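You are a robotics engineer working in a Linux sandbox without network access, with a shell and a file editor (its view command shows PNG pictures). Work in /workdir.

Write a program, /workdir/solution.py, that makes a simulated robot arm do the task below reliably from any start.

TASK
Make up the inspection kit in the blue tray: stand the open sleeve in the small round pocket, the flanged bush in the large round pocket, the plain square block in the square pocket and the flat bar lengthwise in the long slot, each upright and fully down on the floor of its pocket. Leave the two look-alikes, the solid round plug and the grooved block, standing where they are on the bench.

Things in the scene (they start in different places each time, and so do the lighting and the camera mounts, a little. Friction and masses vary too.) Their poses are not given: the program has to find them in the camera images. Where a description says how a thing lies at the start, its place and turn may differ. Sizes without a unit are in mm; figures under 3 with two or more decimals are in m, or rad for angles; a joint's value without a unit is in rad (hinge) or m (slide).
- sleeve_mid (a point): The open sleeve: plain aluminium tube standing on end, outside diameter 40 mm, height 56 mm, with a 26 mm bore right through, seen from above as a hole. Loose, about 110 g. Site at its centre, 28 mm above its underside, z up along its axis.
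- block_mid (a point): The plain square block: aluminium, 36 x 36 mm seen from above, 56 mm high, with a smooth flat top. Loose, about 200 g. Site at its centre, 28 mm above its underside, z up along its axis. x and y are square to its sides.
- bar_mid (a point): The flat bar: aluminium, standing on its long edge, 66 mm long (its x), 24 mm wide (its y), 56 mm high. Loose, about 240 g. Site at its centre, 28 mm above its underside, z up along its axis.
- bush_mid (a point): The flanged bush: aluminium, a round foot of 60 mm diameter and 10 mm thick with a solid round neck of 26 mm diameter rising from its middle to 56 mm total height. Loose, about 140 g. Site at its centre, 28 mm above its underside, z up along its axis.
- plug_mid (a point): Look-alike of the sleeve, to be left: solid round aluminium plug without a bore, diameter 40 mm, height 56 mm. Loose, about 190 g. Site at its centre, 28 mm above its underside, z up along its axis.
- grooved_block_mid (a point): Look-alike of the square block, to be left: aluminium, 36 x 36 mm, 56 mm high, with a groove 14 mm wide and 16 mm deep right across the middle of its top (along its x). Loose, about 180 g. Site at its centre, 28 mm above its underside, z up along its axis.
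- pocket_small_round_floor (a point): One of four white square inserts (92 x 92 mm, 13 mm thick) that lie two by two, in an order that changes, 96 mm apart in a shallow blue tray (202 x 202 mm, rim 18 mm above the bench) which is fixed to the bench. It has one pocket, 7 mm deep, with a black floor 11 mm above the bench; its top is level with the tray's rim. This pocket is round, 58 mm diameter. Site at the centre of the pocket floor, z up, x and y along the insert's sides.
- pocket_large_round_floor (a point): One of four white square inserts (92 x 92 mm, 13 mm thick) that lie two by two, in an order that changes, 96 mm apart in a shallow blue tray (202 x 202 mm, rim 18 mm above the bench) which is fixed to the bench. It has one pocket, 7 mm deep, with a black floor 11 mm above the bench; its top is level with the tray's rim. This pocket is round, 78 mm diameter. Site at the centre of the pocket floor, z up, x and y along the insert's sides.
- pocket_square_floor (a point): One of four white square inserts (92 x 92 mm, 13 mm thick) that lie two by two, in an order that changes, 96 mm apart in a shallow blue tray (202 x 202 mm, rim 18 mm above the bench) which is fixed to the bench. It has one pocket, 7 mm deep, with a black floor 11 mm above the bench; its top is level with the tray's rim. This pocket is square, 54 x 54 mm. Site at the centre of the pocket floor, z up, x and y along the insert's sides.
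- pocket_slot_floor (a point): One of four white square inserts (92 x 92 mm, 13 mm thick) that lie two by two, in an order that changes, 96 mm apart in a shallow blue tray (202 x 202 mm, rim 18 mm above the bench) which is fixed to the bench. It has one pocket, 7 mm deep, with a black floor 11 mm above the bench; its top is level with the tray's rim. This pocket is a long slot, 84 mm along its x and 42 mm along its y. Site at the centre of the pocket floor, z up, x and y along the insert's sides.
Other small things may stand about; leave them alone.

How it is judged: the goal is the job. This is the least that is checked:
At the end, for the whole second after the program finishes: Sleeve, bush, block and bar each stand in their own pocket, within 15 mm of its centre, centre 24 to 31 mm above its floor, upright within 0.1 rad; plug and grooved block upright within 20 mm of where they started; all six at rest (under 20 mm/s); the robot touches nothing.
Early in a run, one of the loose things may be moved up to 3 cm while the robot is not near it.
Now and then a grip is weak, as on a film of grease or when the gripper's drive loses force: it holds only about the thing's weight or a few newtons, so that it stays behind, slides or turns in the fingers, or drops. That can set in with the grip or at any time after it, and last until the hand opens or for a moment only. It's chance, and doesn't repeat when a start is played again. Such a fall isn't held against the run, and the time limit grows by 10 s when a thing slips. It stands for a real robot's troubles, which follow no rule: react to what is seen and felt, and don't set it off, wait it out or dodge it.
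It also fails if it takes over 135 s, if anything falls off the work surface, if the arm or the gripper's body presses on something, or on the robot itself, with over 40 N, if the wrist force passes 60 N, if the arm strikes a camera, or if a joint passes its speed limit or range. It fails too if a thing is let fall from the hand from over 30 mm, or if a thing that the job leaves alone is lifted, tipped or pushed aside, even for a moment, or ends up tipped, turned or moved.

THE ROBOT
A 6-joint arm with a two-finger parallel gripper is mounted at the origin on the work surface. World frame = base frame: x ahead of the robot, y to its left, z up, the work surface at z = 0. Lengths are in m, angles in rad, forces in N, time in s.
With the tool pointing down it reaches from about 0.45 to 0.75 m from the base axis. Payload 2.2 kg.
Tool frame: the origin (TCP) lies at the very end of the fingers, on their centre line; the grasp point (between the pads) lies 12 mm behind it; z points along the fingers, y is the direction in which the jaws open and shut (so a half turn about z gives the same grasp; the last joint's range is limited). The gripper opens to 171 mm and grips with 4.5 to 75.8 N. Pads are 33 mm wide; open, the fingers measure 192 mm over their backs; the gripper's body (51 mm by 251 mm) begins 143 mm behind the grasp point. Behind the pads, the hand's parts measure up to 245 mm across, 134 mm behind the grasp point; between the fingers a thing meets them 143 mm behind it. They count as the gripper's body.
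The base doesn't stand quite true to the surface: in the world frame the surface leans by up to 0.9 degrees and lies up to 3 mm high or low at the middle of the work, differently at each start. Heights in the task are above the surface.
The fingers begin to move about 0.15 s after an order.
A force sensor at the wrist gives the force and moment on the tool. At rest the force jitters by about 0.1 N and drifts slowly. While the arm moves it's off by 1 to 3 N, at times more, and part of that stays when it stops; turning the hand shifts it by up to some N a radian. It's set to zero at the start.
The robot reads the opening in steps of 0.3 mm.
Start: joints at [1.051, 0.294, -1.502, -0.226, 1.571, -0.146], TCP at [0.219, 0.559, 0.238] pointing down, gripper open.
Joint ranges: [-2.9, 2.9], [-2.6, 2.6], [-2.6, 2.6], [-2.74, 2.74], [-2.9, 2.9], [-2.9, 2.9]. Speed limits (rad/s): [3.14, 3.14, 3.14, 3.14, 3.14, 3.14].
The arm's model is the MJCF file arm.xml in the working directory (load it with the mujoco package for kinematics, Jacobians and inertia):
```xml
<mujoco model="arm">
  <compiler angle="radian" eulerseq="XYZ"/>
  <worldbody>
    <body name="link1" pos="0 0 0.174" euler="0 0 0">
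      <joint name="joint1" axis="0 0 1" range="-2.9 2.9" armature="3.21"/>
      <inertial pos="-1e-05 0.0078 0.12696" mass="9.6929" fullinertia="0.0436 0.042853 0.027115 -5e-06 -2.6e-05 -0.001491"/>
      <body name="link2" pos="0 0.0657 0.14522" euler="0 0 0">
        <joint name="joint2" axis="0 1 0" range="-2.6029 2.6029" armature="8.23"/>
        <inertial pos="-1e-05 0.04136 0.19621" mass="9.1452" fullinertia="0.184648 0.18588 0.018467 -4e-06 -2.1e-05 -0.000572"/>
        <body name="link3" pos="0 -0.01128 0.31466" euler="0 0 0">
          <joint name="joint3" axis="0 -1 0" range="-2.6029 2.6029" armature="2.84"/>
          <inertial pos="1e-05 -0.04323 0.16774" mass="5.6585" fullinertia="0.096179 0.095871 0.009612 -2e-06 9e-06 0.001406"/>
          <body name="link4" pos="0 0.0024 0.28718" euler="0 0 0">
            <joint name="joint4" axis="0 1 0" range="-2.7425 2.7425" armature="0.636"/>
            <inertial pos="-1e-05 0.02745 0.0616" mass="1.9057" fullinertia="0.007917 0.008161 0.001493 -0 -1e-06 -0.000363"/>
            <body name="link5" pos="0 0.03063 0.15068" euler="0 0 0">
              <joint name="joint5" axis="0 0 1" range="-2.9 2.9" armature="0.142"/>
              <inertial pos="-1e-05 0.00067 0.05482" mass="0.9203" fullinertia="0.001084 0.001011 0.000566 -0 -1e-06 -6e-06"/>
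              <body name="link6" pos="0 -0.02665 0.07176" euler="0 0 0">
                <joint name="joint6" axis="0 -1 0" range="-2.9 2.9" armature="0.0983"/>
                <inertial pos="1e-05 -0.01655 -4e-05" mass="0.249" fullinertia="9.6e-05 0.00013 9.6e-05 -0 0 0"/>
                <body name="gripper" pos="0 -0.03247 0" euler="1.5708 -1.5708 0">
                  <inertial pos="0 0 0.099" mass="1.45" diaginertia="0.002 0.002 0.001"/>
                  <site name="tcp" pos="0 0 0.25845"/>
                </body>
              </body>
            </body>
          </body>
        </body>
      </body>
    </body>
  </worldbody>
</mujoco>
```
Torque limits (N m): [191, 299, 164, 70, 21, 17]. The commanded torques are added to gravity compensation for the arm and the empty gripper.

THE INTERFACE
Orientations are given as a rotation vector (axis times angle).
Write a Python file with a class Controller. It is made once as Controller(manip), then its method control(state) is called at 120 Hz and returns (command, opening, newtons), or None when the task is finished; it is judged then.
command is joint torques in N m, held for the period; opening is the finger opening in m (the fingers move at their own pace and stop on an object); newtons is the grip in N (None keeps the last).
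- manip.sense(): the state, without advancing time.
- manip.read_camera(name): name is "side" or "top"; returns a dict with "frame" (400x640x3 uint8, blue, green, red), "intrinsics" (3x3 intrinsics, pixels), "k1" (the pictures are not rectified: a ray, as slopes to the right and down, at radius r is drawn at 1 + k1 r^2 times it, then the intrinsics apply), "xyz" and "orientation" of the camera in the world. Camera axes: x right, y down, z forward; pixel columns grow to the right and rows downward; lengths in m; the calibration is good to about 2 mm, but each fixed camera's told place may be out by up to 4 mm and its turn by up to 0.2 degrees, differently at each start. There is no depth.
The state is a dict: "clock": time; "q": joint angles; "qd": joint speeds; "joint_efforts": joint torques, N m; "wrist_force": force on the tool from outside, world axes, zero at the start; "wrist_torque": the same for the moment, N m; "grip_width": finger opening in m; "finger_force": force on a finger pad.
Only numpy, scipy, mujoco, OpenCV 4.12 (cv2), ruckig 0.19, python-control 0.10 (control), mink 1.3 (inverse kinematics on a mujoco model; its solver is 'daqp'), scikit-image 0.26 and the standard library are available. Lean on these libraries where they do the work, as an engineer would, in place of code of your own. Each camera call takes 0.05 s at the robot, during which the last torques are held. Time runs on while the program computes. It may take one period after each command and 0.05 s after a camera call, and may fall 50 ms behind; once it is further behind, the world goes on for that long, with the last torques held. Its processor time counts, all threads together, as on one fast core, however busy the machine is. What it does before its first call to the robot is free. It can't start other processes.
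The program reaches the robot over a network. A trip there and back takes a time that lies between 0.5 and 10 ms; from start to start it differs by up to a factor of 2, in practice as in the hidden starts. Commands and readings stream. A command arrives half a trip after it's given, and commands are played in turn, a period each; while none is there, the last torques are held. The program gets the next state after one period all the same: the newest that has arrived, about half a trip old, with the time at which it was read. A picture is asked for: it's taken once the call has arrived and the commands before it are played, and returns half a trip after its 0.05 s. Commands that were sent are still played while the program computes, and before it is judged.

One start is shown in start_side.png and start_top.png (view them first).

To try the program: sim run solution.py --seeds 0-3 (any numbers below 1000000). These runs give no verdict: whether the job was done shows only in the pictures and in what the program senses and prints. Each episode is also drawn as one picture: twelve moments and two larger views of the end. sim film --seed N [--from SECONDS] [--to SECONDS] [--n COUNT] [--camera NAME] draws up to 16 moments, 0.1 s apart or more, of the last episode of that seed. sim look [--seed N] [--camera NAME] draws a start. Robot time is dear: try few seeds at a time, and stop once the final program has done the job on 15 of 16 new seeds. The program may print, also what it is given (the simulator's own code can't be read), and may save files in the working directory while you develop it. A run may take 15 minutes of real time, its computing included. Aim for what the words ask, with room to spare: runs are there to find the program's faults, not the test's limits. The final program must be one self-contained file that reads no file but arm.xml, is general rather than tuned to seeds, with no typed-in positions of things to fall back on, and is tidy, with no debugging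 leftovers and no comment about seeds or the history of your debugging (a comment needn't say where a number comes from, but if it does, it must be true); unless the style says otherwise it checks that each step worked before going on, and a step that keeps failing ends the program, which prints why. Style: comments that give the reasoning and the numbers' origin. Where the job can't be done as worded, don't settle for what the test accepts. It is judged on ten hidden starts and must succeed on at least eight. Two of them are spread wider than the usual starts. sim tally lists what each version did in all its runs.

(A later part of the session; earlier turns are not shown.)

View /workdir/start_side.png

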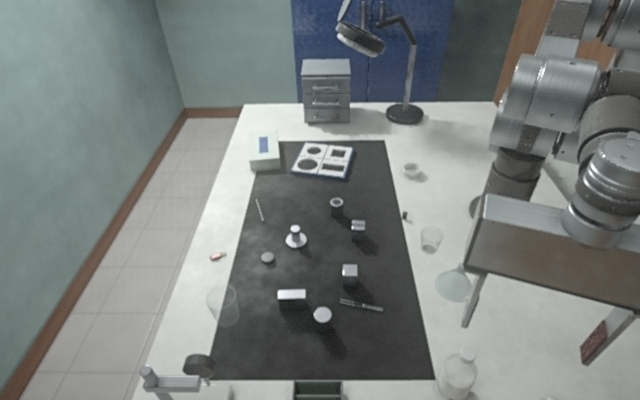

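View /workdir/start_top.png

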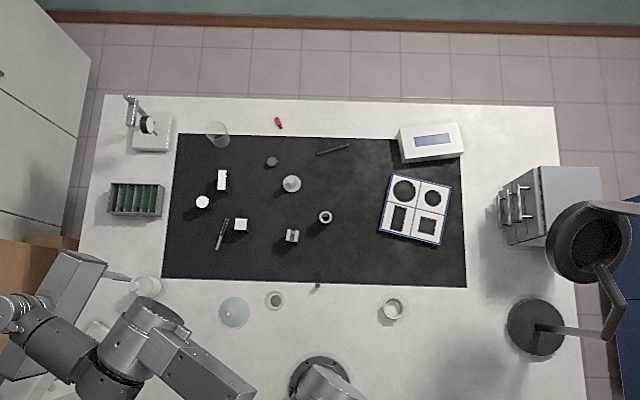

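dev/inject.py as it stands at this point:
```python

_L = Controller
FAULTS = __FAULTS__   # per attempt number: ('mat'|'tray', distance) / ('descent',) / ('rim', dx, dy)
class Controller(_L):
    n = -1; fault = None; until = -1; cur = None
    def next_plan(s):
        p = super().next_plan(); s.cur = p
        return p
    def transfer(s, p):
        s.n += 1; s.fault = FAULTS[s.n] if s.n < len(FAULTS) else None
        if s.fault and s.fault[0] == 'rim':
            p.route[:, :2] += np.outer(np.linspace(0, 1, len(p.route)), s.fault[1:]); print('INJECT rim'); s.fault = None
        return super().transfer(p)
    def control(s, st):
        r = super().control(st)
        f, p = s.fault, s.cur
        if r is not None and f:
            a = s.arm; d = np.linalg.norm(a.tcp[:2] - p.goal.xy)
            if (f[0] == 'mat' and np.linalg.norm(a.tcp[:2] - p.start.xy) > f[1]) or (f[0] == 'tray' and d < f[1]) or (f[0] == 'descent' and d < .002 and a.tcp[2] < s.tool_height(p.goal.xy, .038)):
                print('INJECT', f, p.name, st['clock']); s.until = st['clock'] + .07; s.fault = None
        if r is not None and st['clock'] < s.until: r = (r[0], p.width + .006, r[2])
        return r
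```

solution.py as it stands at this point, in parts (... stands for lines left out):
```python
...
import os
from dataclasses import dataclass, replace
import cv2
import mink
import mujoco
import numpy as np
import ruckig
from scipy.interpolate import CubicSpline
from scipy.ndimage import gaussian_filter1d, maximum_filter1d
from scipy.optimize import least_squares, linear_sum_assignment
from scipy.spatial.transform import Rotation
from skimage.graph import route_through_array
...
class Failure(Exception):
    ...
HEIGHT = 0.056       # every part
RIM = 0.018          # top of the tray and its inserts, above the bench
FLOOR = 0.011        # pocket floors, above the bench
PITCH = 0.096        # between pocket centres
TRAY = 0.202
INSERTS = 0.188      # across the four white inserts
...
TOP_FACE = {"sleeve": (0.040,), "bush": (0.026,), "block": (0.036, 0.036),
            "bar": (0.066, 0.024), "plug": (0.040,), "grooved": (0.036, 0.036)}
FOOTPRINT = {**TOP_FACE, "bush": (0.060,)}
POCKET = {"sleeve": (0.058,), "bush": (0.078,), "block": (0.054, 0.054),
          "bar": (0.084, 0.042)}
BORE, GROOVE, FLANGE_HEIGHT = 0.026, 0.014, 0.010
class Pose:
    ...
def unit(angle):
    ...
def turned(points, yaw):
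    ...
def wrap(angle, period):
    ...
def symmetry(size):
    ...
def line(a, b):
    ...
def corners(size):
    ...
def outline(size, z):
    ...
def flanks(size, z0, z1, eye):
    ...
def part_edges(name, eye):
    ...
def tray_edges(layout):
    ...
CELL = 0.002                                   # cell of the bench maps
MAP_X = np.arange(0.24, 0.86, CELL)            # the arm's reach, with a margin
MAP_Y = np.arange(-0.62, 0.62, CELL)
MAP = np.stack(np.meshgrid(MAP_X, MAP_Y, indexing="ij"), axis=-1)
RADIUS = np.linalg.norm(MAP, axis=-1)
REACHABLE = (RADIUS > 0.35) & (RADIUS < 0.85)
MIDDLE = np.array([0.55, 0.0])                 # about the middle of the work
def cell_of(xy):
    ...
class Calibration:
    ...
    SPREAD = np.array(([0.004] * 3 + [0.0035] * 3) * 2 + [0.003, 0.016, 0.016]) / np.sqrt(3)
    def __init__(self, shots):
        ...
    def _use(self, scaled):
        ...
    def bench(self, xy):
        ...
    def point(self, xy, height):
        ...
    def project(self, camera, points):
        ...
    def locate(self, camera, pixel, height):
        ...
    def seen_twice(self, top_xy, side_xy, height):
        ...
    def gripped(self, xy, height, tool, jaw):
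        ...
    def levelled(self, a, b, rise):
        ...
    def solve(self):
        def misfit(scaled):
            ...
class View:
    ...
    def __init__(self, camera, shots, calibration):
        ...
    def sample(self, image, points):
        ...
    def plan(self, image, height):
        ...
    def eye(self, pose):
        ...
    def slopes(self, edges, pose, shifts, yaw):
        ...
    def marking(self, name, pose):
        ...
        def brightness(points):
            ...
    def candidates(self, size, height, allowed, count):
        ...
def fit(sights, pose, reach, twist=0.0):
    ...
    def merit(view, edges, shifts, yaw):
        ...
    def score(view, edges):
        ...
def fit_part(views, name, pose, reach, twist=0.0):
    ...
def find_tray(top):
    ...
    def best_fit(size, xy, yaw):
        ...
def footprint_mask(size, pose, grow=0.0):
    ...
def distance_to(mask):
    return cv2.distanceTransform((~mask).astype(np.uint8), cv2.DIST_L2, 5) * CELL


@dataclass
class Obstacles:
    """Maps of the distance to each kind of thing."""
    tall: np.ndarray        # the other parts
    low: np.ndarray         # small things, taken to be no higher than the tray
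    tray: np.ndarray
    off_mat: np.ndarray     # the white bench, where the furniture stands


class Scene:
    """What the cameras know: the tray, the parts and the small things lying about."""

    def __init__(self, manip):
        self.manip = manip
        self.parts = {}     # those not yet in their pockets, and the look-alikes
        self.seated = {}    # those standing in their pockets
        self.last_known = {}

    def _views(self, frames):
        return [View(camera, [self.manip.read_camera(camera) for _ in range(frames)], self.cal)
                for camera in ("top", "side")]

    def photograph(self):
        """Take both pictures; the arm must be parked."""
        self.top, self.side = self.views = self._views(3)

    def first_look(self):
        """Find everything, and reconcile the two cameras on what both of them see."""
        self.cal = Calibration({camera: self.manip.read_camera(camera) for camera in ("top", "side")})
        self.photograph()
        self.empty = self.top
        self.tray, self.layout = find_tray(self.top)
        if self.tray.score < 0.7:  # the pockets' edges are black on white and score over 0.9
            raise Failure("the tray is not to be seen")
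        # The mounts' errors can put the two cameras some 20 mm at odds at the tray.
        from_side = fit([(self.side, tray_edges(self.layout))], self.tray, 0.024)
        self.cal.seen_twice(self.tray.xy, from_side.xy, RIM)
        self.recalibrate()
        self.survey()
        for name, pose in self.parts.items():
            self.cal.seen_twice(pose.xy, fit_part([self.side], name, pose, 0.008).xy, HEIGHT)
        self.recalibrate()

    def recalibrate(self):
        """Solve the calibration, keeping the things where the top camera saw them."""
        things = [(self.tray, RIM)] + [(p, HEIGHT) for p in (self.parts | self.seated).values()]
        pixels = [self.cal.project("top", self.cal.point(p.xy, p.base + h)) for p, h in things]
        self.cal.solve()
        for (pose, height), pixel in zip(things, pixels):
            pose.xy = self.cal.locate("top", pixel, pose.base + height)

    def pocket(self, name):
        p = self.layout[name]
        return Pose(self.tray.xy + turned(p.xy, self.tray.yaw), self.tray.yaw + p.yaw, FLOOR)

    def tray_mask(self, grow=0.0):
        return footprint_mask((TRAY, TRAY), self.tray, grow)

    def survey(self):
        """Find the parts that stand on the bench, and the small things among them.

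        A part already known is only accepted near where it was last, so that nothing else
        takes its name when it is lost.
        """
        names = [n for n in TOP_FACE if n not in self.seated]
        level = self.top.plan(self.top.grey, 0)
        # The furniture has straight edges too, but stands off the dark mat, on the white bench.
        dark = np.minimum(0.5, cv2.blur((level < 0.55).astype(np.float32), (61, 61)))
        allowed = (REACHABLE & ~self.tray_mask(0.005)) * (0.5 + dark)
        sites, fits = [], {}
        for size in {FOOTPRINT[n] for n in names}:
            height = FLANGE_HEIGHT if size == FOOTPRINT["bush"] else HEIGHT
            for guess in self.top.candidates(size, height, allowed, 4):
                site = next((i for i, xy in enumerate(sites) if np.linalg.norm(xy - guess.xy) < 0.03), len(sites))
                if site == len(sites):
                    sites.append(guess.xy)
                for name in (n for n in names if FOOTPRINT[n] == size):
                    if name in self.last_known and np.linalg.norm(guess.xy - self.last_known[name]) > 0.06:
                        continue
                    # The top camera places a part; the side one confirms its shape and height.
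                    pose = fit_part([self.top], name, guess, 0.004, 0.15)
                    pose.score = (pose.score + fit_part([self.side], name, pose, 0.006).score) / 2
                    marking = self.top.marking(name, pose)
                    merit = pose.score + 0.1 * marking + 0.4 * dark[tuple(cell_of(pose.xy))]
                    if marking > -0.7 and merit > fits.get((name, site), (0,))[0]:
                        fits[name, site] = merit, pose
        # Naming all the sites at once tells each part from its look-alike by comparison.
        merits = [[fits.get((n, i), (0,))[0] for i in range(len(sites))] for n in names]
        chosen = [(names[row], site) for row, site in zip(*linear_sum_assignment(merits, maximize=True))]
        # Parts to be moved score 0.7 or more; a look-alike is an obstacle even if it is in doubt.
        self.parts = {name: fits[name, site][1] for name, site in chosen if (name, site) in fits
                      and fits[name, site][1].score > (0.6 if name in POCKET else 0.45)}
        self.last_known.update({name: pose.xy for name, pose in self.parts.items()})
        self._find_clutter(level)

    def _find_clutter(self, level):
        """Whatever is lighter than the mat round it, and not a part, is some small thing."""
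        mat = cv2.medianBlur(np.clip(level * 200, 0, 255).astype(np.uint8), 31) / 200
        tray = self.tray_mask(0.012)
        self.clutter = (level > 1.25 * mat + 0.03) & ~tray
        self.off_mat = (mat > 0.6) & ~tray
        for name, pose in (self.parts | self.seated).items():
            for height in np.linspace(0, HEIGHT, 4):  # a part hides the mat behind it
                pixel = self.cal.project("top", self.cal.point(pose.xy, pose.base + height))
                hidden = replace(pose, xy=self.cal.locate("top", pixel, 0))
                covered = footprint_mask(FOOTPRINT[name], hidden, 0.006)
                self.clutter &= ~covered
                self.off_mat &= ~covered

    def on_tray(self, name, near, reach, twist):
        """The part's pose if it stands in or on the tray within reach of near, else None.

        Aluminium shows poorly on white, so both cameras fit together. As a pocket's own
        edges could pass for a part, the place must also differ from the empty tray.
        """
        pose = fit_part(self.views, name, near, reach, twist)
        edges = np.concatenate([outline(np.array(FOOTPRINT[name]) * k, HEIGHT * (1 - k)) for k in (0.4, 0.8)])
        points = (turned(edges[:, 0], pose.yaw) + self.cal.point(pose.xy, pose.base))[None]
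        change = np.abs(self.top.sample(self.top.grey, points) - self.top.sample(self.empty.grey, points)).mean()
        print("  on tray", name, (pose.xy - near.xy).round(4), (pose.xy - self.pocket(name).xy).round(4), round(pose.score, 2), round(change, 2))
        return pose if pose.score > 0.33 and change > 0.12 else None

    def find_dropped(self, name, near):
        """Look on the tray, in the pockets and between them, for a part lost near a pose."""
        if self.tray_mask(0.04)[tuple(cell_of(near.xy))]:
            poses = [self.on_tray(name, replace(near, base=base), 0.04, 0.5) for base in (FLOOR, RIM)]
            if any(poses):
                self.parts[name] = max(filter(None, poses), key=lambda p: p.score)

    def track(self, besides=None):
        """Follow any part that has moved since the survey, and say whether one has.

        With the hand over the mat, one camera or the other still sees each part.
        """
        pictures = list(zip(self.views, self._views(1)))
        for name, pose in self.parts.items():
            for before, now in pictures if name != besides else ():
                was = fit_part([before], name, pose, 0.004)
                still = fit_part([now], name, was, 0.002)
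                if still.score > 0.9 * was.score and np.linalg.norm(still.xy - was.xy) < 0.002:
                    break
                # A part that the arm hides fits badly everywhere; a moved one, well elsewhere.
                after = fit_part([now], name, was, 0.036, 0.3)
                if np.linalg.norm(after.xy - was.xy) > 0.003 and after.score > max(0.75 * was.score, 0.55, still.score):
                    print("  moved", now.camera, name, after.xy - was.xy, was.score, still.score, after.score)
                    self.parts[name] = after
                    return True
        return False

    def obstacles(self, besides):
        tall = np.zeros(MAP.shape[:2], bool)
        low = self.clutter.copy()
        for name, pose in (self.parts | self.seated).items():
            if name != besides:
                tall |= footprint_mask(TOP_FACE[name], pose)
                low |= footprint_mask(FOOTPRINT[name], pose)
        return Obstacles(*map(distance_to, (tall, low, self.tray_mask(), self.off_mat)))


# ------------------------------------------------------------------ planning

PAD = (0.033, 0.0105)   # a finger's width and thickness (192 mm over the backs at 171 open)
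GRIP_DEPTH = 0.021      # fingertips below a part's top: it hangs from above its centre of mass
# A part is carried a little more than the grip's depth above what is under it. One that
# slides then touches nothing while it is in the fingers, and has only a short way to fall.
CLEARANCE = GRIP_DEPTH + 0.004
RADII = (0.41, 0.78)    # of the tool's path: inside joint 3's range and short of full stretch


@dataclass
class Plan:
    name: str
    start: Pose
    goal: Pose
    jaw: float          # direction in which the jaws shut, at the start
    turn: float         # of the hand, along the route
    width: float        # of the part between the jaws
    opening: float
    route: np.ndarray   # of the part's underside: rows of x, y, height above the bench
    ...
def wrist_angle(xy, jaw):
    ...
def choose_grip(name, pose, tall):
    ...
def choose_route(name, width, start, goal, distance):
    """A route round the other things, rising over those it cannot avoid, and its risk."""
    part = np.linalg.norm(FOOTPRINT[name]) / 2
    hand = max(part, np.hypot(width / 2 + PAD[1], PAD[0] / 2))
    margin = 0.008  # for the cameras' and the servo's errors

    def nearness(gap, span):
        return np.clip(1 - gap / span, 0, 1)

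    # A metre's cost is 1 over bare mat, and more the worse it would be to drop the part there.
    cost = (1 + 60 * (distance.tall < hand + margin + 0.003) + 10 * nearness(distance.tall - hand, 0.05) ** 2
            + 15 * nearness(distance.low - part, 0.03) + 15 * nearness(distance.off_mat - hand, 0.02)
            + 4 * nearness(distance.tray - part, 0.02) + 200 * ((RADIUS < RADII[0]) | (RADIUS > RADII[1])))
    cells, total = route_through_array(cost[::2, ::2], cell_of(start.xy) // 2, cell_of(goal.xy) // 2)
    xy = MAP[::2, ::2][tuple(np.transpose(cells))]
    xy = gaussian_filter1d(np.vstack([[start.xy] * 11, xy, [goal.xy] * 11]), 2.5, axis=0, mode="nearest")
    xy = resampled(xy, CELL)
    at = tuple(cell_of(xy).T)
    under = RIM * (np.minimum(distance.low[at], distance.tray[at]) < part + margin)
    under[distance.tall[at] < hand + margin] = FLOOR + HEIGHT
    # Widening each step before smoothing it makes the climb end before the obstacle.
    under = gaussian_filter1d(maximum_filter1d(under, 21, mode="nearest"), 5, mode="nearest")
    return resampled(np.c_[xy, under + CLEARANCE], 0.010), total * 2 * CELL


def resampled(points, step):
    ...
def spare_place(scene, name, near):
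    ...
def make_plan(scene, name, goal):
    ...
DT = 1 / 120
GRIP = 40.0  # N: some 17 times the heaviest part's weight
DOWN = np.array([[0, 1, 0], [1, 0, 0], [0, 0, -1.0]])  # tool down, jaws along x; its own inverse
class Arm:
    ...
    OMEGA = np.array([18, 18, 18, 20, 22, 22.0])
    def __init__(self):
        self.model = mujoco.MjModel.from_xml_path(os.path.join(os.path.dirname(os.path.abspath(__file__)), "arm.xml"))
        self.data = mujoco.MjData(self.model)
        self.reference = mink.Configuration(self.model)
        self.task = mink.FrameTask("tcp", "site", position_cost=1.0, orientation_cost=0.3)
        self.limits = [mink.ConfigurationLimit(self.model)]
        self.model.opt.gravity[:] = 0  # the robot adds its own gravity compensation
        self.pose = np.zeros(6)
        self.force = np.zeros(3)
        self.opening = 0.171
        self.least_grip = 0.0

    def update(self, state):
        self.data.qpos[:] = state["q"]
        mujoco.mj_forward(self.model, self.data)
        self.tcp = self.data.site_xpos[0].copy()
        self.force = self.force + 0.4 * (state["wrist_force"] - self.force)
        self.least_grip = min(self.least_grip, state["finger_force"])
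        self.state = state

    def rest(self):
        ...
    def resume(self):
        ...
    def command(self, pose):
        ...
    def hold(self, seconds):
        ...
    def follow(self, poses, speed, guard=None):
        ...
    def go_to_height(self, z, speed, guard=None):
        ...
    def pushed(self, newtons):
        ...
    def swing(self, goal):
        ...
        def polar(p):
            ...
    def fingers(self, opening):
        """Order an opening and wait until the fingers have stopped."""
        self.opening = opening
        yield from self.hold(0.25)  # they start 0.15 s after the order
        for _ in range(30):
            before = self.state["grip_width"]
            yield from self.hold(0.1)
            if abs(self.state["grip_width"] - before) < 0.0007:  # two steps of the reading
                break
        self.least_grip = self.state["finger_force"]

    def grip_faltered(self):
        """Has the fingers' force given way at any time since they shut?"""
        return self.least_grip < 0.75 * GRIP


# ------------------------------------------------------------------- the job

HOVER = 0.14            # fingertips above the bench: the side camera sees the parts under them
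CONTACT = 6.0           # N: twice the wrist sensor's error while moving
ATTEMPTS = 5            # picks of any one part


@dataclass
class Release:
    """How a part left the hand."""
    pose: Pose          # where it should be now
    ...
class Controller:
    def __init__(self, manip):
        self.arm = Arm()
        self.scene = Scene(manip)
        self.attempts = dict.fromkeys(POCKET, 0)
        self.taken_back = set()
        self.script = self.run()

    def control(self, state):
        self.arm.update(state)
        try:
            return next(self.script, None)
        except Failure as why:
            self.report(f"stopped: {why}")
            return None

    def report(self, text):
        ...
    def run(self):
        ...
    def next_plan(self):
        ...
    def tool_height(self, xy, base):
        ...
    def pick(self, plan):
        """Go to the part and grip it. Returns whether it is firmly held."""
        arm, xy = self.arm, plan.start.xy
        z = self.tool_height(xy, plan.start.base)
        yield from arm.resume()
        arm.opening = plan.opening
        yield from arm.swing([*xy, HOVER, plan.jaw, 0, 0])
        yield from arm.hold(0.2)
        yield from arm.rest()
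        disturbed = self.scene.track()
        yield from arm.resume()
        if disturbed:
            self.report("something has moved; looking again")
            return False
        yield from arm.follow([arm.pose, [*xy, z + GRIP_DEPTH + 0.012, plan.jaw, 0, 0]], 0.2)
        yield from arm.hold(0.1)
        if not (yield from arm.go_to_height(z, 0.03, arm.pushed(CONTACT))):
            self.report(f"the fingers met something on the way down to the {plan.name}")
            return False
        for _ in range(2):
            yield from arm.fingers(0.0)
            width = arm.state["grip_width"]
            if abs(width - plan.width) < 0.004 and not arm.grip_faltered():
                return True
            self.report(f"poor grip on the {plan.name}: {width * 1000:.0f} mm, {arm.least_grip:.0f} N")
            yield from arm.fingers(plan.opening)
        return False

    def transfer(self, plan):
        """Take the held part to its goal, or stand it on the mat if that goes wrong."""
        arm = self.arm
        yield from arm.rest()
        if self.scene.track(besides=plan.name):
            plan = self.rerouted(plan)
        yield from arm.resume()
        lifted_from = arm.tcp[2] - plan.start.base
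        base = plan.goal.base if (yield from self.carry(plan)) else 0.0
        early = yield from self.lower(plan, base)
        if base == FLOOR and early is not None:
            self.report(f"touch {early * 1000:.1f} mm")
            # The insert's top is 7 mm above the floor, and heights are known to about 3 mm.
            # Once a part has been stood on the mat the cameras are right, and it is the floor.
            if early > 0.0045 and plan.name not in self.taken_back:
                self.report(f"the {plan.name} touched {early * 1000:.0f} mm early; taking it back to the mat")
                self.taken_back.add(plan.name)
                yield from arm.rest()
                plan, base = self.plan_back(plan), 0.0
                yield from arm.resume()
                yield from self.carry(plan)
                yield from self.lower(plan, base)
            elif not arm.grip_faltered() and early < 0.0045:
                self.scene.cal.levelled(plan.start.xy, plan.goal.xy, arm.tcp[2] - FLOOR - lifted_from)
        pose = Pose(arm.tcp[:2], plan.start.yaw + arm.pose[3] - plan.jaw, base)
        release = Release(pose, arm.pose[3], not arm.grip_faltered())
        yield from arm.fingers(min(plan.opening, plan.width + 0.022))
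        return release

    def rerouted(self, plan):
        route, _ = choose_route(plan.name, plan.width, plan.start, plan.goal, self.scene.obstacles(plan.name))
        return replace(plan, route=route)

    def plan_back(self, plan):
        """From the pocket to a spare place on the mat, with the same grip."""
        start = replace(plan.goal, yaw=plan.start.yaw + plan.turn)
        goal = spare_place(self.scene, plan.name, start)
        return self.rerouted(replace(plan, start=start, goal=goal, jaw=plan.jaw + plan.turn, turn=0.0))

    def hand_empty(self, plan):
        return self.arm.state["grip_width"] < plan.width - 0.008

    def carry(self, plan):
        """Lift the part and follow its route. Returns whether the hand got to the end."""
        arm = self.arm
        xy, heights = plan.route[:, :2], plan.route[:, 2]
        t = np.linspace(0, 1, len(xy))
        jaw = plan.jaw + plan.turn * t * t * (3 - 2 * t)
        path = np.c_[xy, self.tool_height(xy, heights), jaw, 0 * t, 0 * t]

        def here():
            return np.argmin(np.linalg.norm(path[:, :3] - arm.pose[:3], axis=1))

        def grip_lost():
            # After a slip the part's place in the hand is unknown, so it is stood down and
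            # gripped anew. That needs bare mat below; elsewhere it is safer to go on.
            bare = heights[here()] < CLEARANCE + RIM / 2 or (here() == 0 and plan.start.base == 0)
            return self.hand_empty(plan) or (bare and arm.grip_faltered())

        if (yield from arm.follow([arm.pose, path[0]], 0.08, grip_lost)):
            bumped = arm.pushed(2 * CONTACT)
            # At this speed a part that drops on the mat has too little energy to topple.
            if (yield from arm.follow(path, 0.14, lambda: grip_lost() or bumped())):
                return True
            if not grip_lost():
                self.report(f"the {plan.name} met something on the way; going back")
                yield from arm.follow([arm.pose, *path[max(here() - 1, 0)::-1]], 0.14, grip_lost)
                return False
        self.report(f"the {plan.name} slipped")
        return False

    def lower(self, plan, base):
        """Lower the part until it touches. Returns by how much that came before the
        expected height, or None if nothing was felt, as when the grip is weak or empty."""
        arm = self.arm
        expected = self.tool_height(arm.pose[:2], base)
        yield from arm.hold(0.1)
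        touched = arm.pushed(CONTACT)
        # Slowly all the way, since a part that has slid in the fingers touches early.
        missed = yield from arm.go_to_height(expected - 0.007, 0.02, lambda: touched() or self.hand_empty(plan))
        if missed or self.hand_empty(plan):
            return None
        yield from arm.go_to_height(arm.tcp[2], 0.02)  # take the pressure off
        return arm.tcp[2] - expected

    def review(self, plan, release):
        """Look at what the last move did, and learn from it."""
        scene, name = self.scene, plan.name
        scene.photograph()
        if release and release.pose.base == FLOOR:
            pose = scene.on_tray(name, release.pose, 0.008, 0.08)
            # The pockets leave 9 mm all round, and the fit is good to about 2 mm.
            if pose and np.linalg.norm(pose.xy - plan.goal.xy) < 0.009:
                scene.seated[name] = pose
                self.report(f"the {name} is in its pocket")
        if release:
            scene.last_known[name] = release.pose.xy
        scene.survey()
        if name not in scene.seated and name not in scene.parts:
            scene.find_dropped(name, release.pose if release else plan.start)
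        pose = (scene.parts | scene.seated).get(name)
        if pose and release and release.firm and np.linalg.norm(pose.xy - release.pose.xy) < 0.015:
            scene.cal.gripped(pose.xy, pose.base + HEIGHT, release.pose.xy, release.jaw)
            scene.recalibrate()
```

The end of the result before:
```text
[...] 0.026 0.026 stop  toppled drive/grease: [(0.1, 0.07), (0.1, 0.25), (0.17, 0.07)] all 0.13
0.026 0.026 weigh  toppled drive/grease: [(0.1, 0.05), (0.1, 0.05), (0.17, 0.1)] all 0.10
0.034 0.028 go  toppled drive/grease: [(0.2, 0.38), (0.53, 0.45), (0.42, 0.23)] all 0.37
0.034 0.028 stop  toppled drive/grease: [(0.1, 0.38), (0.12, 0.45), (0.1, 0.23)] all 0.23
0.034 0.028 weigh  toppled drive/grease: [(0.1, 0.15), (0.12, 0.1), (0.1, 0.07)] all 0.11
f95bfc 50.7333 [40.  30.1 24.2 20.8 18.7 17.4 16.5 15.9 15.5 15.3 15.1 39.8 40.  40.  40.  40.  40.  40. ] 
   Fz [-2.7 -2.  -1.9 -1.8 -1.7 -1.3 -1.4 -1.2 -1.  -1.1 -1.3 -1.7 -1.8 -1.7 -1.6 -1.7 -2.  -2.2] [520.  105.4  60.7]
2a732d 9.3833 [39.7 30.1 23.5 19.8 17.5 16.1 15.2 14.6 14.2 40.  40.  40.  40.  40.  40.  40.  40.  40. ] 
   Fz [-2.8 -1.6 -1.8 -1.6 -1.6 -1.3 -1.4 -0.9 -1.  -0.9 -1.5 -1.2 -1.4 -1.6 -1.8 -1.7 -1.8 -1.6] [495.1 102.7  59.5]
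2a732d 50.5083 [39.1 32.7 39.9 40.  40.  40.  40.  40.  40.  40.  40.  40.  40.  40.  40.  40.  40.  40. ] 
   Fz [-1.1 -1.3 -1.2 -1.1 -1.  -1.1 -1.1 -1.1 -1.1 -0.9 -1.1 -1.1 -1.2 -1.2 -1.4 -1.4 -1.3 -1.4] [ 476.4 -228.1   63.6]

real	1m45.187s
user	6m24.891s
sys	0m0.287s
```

```bash
cd /workdir; python - <<'E'
s=open('solution.py').read()
def rep(a,b):
    global s
    assert s.count(a)==1,(s.count(a),a)
    s=s.replace(a,b)
def cut(a,b,new):
    global s
    i=s.index(a); j=s.index(b,i) if b else len(s)
    s=s[:i]+new+s[j:]
cut("GRIP_DEPTH = ","RADII =",'''GRIP_DEPTH = 0.025      # fingertips below a part's top: it hangs from above its centre of mass
# Parts are carried low, so that a slip is a short fall. This height is more than the grip's
# depth, so one that slides down to the mat leaves the fingers and is not dragged over.
CARRY = 0.030
CLEARANCE = CARRY - RIM  # above the tray, or anything else that is passed over
''')
rep("    route: np.ndarray   # of the part's underside: rows of x, y, height above the bench","    route: np.ndarray   # rows of x, y and the height of what lies below")
rep("np.c_[xy, under + CLEARANCE]","np.c_[xy, under]")
rep("pose.score > 0.33 and","pose.score > 0.3 and")
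rep("        self.taken_back = set()\n","        self.slipped = False  # since the part was gripped\n")
rep("ATTEMPTS = 5 ","ATTEMPTS = 6 ")
cut("        self.least_grip = self.state[\"finger_force\"]\n","# ------------------------------------------------------------------- the job",'''
    def grip_firm(self):
        return self.state["finger_force"] > 0.75 * GRIP


''')
rep("        self.least_grip = min(self.least_grip, state[\"finger_force\"])\n","")
rep("\n        self.least_grip = 0.0","")
rep("and not arm.grip_faltered():\n                return True","and arm.grip_firm():\n                self.slipped = False\n                return True")
rep("{arm.least_grip:.0f} N","{arm.state['finger_force']:.0f} N")
rep("        self.arm.update(state)\n","        self.arm.update(state)\n        self.slipped |= not self.arm.grip_firm()\n")
cut("    def transfer(","    def rerouted(",'''    def transfer(self, plan):
        """Take the held part to its goal, or stand it down if that goes wrong."""
        arm = self.arm
        yield from arm.rest()
        if self.scene.track(besides=plan.name):
            plan = self.rerouted(plan)
        yield from arm.resume()
        gripped_at = arm.tcp[2]
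        base = plan.goal.base if (yield from self.carry(plan)) else 0.0
        early = yield from self.lower(plan, base)
        if base == FLOOR and early is not None:
            self.report(f"touch {early * 1000:.1f} mm")
            # The insert's top is 7 mm above the floor, and heights are known to about 3 mm.
            # Released on the pocket's edge a part would lean, which the cameras may miss.
            if early > 0.0045:
                self.report(f"the {plan.name} touched {early * 1000:.0f} mm early; taking it back to the mat")
                yield from arm.rest()
                plan, base = self.plan_back(plan), 0.0
                yield from arm.resume()
                yield from self.carry(plan)
                yield from self.lower(plan, base)
            elif not self.slipped:
                self.scene.cal.levelled(plan.start.xy, plan.goal.xy, arm.tcp[2] - FLOOR - gripped_at)
        pose = Pose(arm.tcp[:2], plan.start.yaw + arm.pose[3] - plan.jaw, base)
        release = Release(pose, arm.pose[3], firm=not self.slipped)
        yield from arm.fingers(min(plan.opening, plan.width + 0.022))
        return release

''')
cut("    def carry(",None,'''    def carry(self, plan):
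        """Lift the part and follow its route. Returns whether it got to the end."""
        arm = self.arm
        xy, below = plan.route[:, :2], plan.route[:, 2]
        t = np.linspace(0, 1, len(xy))
        jaw = plan.jaw + plan.turn * t * t * (3 - 2 * t)
        path = np.c_[xy, self.tool_height(xy, np.maximum(CARRY, below + CLEARANCE)), jaw, 0 * t, 0 * t]

        def here():
            return np.argmin(np.linalg.norm(path[:, :2] - arm.pose[:2], axis=1))

        def grip_lost():
            # Above other parts there is nowhere to put this one, so a weak grip must do.
            return self.hand_empty(plan) or (not arm.grip_firm() and below[here()] < RIM + CLEARANCE)

        if not (yield from arm.follow([arm.pose, path[0]], 0.08, lambda: not arm.grip_firm())):
            self.report(f"the {plan.name} slipped as it was lifted")
            return False
        bumped = arm.pushed(1.5 * CONTACT)
        # At this speed a part that drops on the mat has too little energy to topple.
        while not (yield from arm.follow([arm.pose, *path[min(here() + 1, len(path) - 1):]], 0.14,
                                         lambda: grip_lost() or bumped())):
            if not self.slipped:
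                self.report(f"the {plan.name} met something on the way; going back")
                yield from arm.follow([arm.pose, *path[max(here() - 1, 0)::-1]], 0.14, grip_lost)
                return False
            # After a slip the part's place in the hand is unknown, so it is stood down and
            # gripped anew. The tray is too uneven for that: if the grip holds, go on, higher.
            self.report(f"the {plan.name} slipped")
            if grip_lost() or below[here()] < RIM / 2 or path[-1, 2] > self.tool_height(xy[-1], CARRY + CLEARANCE):
                return np.linalg.norm(arm.pose[:2] - xy[-1]) < 0.004
            path[:, 2] += 0.008
            yield from arm.go_to_height(arm.pose[2] + 0.008, 0.08)
        return True

    def lower(self, plan, base):
        """Lower the part until it touches. Returns by how much that came before the
        expected height, or None if it was not felt, as when the grip is weak or empty."""
        arm = self.arm
        expected = self.tool_height(arm.pose[:2], base)
        yield from arm.hold(0.15)
        touched = arm.pushed(CONTACT)
        # Slowly all the way, since a part that has slid in the fingers touches early.
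        missed = yield from arm.go_to_height(expected - 0.007, 0.018, lambda: touched() or self.hand_empty(plan))
        if missed or self.hand_empty(plan) or not arm.grip_firm():
            return None
        yield from arm.go_to_height(arm.tcp[2], 0.02)  # take the pressure off
        return arm.tcp[2] - expected

    def review(self, plan, release):
        """Look at what the last move did, and learn from it."""
        scene = self.scene
        scene.photograph()
        expected = scene.seated | {plan.name: release.pose if release else plan.start}
        scene.seated = {}
        for name, near in expected.items():
            scene.last_known[name] = near.xy
            if near.base == FLOOR and (release or name != plan.name):
                pose = scene.on_tray(name, near, 0.008, 0.08)
                # The pockets leave 9 mm all round.
                if pose and np.abs(turned(pose.xy - scene.pocket(name).xy, -scene.tray.yaw)).max() < 0.009:
                    scene.seated[name] = pose
        scene.survey()
        for name, near in expected.items():
            if name not in scene.seated and name not in scene.parts:
                scene.find_dropped(name, near)
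        pose = (scene.parts | scene.seated).get(plan.name)
        if pose and release and release.firm and np.linalg.norm(pose.xy - release.pose.xy) < 0.015:
            scene.cal.gripped(pose.xy, pose.base + HEIGHT, release.pose.xy, release.jaw)
            scene.recalibrate()
        if plan.name in scene.seated:
            self.report(f"the {plan.name} is in its pocket")
''')
open('solution.py','w').write(s)
E
sed -i 's/s.tool_height(p.goal.xy, .038)/s.tool_height(p.goal.xy, .027)/' dev/inject.py
python - <<'E'
s=open('/workdir/dev/inject.py').read()
s=s.replace("        r = super().control(st)\n","        if st['clock'] < s.fake: st = dict(st, finger_force=15.)\n        r = super().control(st)\n").replace("n = -1;","fake = -1; n = -1;")
s=s.replace("s.until = st['clock'] + .07; s.fault = None","s.fault = None\n                if len(f) > 2: s.fake = st['clock'] + .07\n                else: s.until = st['clock'] + .07")
open('/workdir/dev/inject.py','w').write(s)
E
inj(){ sed "s/__FAULTS__/$2/" dev/inject.py > /tmp/i$1.py; cat solution.py dev/logger.py /tmp/i$1.py > inj$1.py; }
inj 1 "[('rim',.013,0),('descent',),('tray',.06,1),('mat',.04,1),('mat',.03)]"; inj 2 "[('tray',.045),None,None,None,('tray',.05)]"
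sim run inj1.py --seeds 10; sim run inj2.py --seeds 11-12
```

```text
seed 10: ran (111.75 s, 3.45 s of it while the program computed)
  peaks (forces smoothed over 0.04 s; joint_speed as a share of its limit): {'wrist_N': 6.92, 'joint_speed': 0.41}
  printed:
    log 2566ea
      0.0 s: block at [0.581 0.186] risk 1.2 top 0.018 w 0.036
    INJECT rim
      moved top bush [-0.01422222  0.00955556] 0.7919186814460915 0.37108671310065566 0.7656906934365822
     13.0 s: touch 0.7 mm
      on tray block [-0.0011  0.0011] [-0.0003  0.0006] 0.65 0.53
     17.1 s: the block is in its pocket
     17.1 s: bar at [0.618 0.126] risk 1.3 top 0.018 w 0.024
    INJECT ('descent',) bar 27.7667
     28.3 s: touch 11.2 mm
     28.3 s: the bar touched 11 mm early; taking it back to the mat
      on tray block [0.     0.0002] [-0.0003  0.0008] 0.64 0.53
     36.7 s: bar at [ 0.398 -0.384] risk 0.7 top 0.018 w 0.024
    INJECT ('tray', 0.06, 1) bar 45.7833
     45.9 s: the bar slipped
     48.8 s: touch -0.0 mm
      on tray block [ 0.0002 -0.0002] [-0.0001  0.0006] 0.65 0.52
      on tray bar [0.0002 0.    ] [ 0.0011 -0.0005] 0.75 0.52
     53.2 s: the bar is in its pocket
     53.2 s: sleeve at [0.455 0.174] risk 0.8 top 0.018 w 0.04
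    INJECT ('mat', 0.04, 1) sleeve 60.3833
     60.5 s: the sleeve slipped
      on tray block [0. 0.] [-0.0001  0.0006] 0.65 0.53
      on tray bar [0.0007 0.    ] [ 0.0017 -0.0005] 0.76 0.52
     66.6 s: sleeve at [0.476 0.132] risk 0.8 top 0.018 w 0.04
    INJECT ('mat', 0.03) sleeve 73.7833
     74.0 s: the sleeve slipped
      on tray block [0. 0.] [-0.0001  0.0006] 0.66 0.53
      on tray bar [0. 0.] [ 0.0017 -0.0005] 0.76 0.52
     78.4 s: sleeve at [0.489 0.064] risk 0.7 top 0.018 w 0.04
     89.5 s: touch 0.0 mm
      on tray block [ 0.     -0.0002] [-0.0001  0.0003] 0.65 0.53
      on tray bar [-0.0004  0.    ] [ 0.0013 -0.0005] 0.74 0.52
      on tray sleeve [-0.0011  0.0007] [-0.0002  0.0001] 0.58 0.36
     94.1 s: the sleeve is in its pocket
     94.1 s: bush at [0.496 0.442] risk 1.0 top 0.018 w 0.026
    106.1 s: touch 0.1 mm
      on tray block [0.     0.0002] [-0.0001  0.0006] 0.68 0.53
      on tray bar [0.0002 0.    ] [ 0.0015 -0.0005] 0.74 0.52
      on tray sleeve [0. 0.] [-0.0002  0.0001] 0.58 0.35
      on tray bush [ 0.     -0.0002] [ 0.0009 -0.0008] 0.6 0.6
    110.0 s: the bush is in its pocket
    110.0 s: the kit is complete
seed 10 drawn, picture: /workdir/pics/film_40_10.png
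1 run
seed 11: ran (76.56 s, 3.29 s of it while the program computed)
  peaks (forces smoothed over 0.04 s; joint_speed as a share of its limit): {'wrist_N': 6.14, 'joint_speed': 0.36}
  printed:
    log e92692
      0.0 s: sleeve at [0.631 0.261] risk 1.0 top 0.018 w 0.04
      moved top sleeve [ 0.00555556 -0.02066667] 0.9761041970537342 0.004009418826625945 0.9822739176262079
      4.5 s: something has moved; looking again
      7.3 s: sleeve at [0.637 0.241] risk 0.9 top 0.018 w 0.04
    INJECT ('tray', 0.045) sleeve 17.3667
     17.6 s: the sleeve slipped
      on tray sleeve [-0.0102 -0.0031] [-0.0105  0.0129] 0.3 0.03
      on tray sleeve [-0.0169 -0.0016] [-0.0172  0.0144] 0.21 0.02
     22.4 s: bush at [0.555 0.298] risk 1.4 top 0.018 w 0.026
     36.3 s: touch 0.9 mm
      on tray bush [-0.0004  0.0009] [0.0005 0.0003] 0.52 0.64
     40.9 s: the bush is in its pocket
     40.9 s: bar at [0.425 0.286] risk 2.0 top 0.018 w 0.024
     55.0 s: touch 0.4 mm
      on tray bush [-0.0002  0.0002] [0.0003 0.0006] 0.55 0.64
      on tray bar [-0.0002  0.002 ] [0.0001 0.0018] 0.76 0.47
     59.1 s: the bar is in its pocket
     59.1 s: block at [0.589 0.136] risk 0.7 top 0.018 w 0.036
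     70.2 s: touch -0.3 mm
      on tray bush [ 0.0002 -0.0002] [0.0005 0.0003] 0.55 0.64
      on tray bar [0.     0.0002] [0.0001 0.002 ] 0.76 0.47
      on tray block [0.     0.0002] [ 0.0008 -0.0001] 0.57 0.6
     74.8 s: the block is in its pocket
     74.8 s: stopped: cannot see the sleeve standing anywhere
seed 12: stopped at 105.57 s: the program stopped with an error, or used up its computing time (105.57 s, 5.03 s of it while the program computed)
  peaks (forces smoothed over 0.04 s; joint_speed as a share of its limit): {'wrist_N': 7.28, 'joint_speed': 0.43}
  printed:
    Traceback (most recent call last):
      File "/workdir/inj2.py", line 1017, in control
        r = super().control(st)
      File "/workdir/inj2.py", line 1000, in control
        if s.f: s.f.write(pickle.dumps(('st', np.r_[st['clock'], st['q'], st['qd'], st['wrist_force'], st['wrist_torque'], st['grip_width'], st['finger_force'], s.arm.pose, s.arm.tcp, s.arm.reference.q, np.zeros(6) if r is None else r[0], _t.process_time() - t])))
                ~~~~~~~~~^^^^^^^^^^^^^^^^^^^^^^^^^^^^^^^^^^^^^^^^^^^^^^^^^^^^^^^^^^^^^^^^^^^^^^^^^^^^^^^^^^^^^^^^^^^^^^^^^^^^^^^^^^^^^^^^^^^^^^^^^^^^^^^^^^^^^^^^^^^^^^^^^^^^^^^^^^^^^^^^^^^^^^^^^^^^^^^^^^^^^^^^^^^^^^^^^^^^^^^^^^^^^^^^^^^^^^^^^^^^^^^^^^^^^^^^^^^^^^^
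    OSError: [Errno 27] File too large
    log 7eb661
      0.0 s: sleeve at [0.676 0.049] risk 0.6 top 0.018 w 0.04
      moved top block [0.02       0.00844444] 0.9056526426477679 0.12087539767045972 0.8923563388412304
      4.7 s: something has moved; looking again
      7.7 s: sleeve at [0.676 0.049] risk 0.6 top 0.018 w 0.04
    INJECT ('tray', 0.045) sleeve 16.8333
     17.1 s: the sleeve slipped
      on tray sleeve [-0.0136  0.0002] [ 0.0032 -0.0001] 0.58 0.34
      on tray sleeve [-0.0144  0.0016] [0.0023 0.0012] 0.64 0.34
     21.9 s: sleeve at [ 0.55  -0.111] risk 0.5 top 0.018 w 0.04
     36.5 s: sleeve at [ 0.674 -0.139] risk 0.5 top 0.018 w 0.04
     46.9 s: touch 0.1 mm
      on tray sleeve [-0.0022  0.0011] [-0.0014  0.0008] 0.81 0.34
     51.3 s: the sleeve is in its pocket
     51.3 s: block at [0.525 0.293] risk 1.4 top 0.018 w 0.036
     66.0 s: touch 3.1 mm
      on tray sleeve [0. 0.] [-0.0014  0.0008] 0.81 0.34
      on tray block [0.0002 0.0011] [0.0006 0.0011] 0.71 0.62
     69.6 s: the block is in its pocket
     69.6 s: bush at [0.43  0.195] risk 1.1 top 0.018 w 0.026
    INJECT ('tray', 0.05) bush 80.0167
     80.3 s: the bush slipped
      on tray sleeve [0. 0.] [-0.0015  0.0009] 0.8 0.34
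      on tray block [0.0002 0.0002] [0.0008 0.0014] 0.72 0.61
      on tray bush [-0.0307  0.0067] [-0.0086  0.0053] 0.34 0.29
      on tray bush [-0.0036  0.0016] [0.0185 0.0001] 0.46 0.54
     84.2 s: bush at [ 0.586 -0.019] risk 0.4 top 0.018 w 0.026
      on tray sleeve [0. 0.] [-0.0015  0.0009] 0.8 0.34
      on tray block [ 0.     -0.0002] [0.0008 0.0012] 0.72 0.62
     98.7 s: bush at [ 0.693 -0.046] risk 0.5 top 0.018 w 0.026
    Traceback (most recent call last):
      File "/workdir/inj2.py", line 997, in control
        r = super().control(st)
      File "/workdir/inj2.py", line 788, in control
        return next(self.script, None)
      File "/workdir/inj2.py", line 804, in run
        release = (yield from self.transfer(plan)) if (yield from self.pick(plan)) else None
                   ^^^^^^^^^^^^^^^^^^^^^^^^^^^^^^
      File "/workdir/inj2.py", line 870, in transfer
        if self.scene.track(besides=plan.name):
           ~~~~~~~~~~~~~~~~^^^^^^^^^^^^^^^^^^^
      File "/workdir/inj2.py", line 506, in track
        pictures = list(zip(self.views, self._views(1)))
                                        ~~~~~~~~~~~^^^
      File "/workdir/inj2.py", line 391, in _views
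        return [View(camera, [self.manip.read_camera(camera) for _ in range(frames)], self.cal)
                              ~~~~~~~~~~~~~~~~~~~~~~^^^^^^^^
      File "/workdir/inj2.py", line 989, in read_camera
        pickle.dump(('shot', s.o.arm.state['clock'], c, r), s.o.f); return r
        ~~~~~~~~~~~^^^^^^^^^^^^^^^^^^^^^^^^^^^^^^^^^^^^^^^^^^^^^^^
    OSError: [Errno 27] File too large
seed 11 drawn, picture: /workdir/pics/film_42_11.png
seed 12 drawn, picture: /workdir/pics/film_42_12.png
2 run
```

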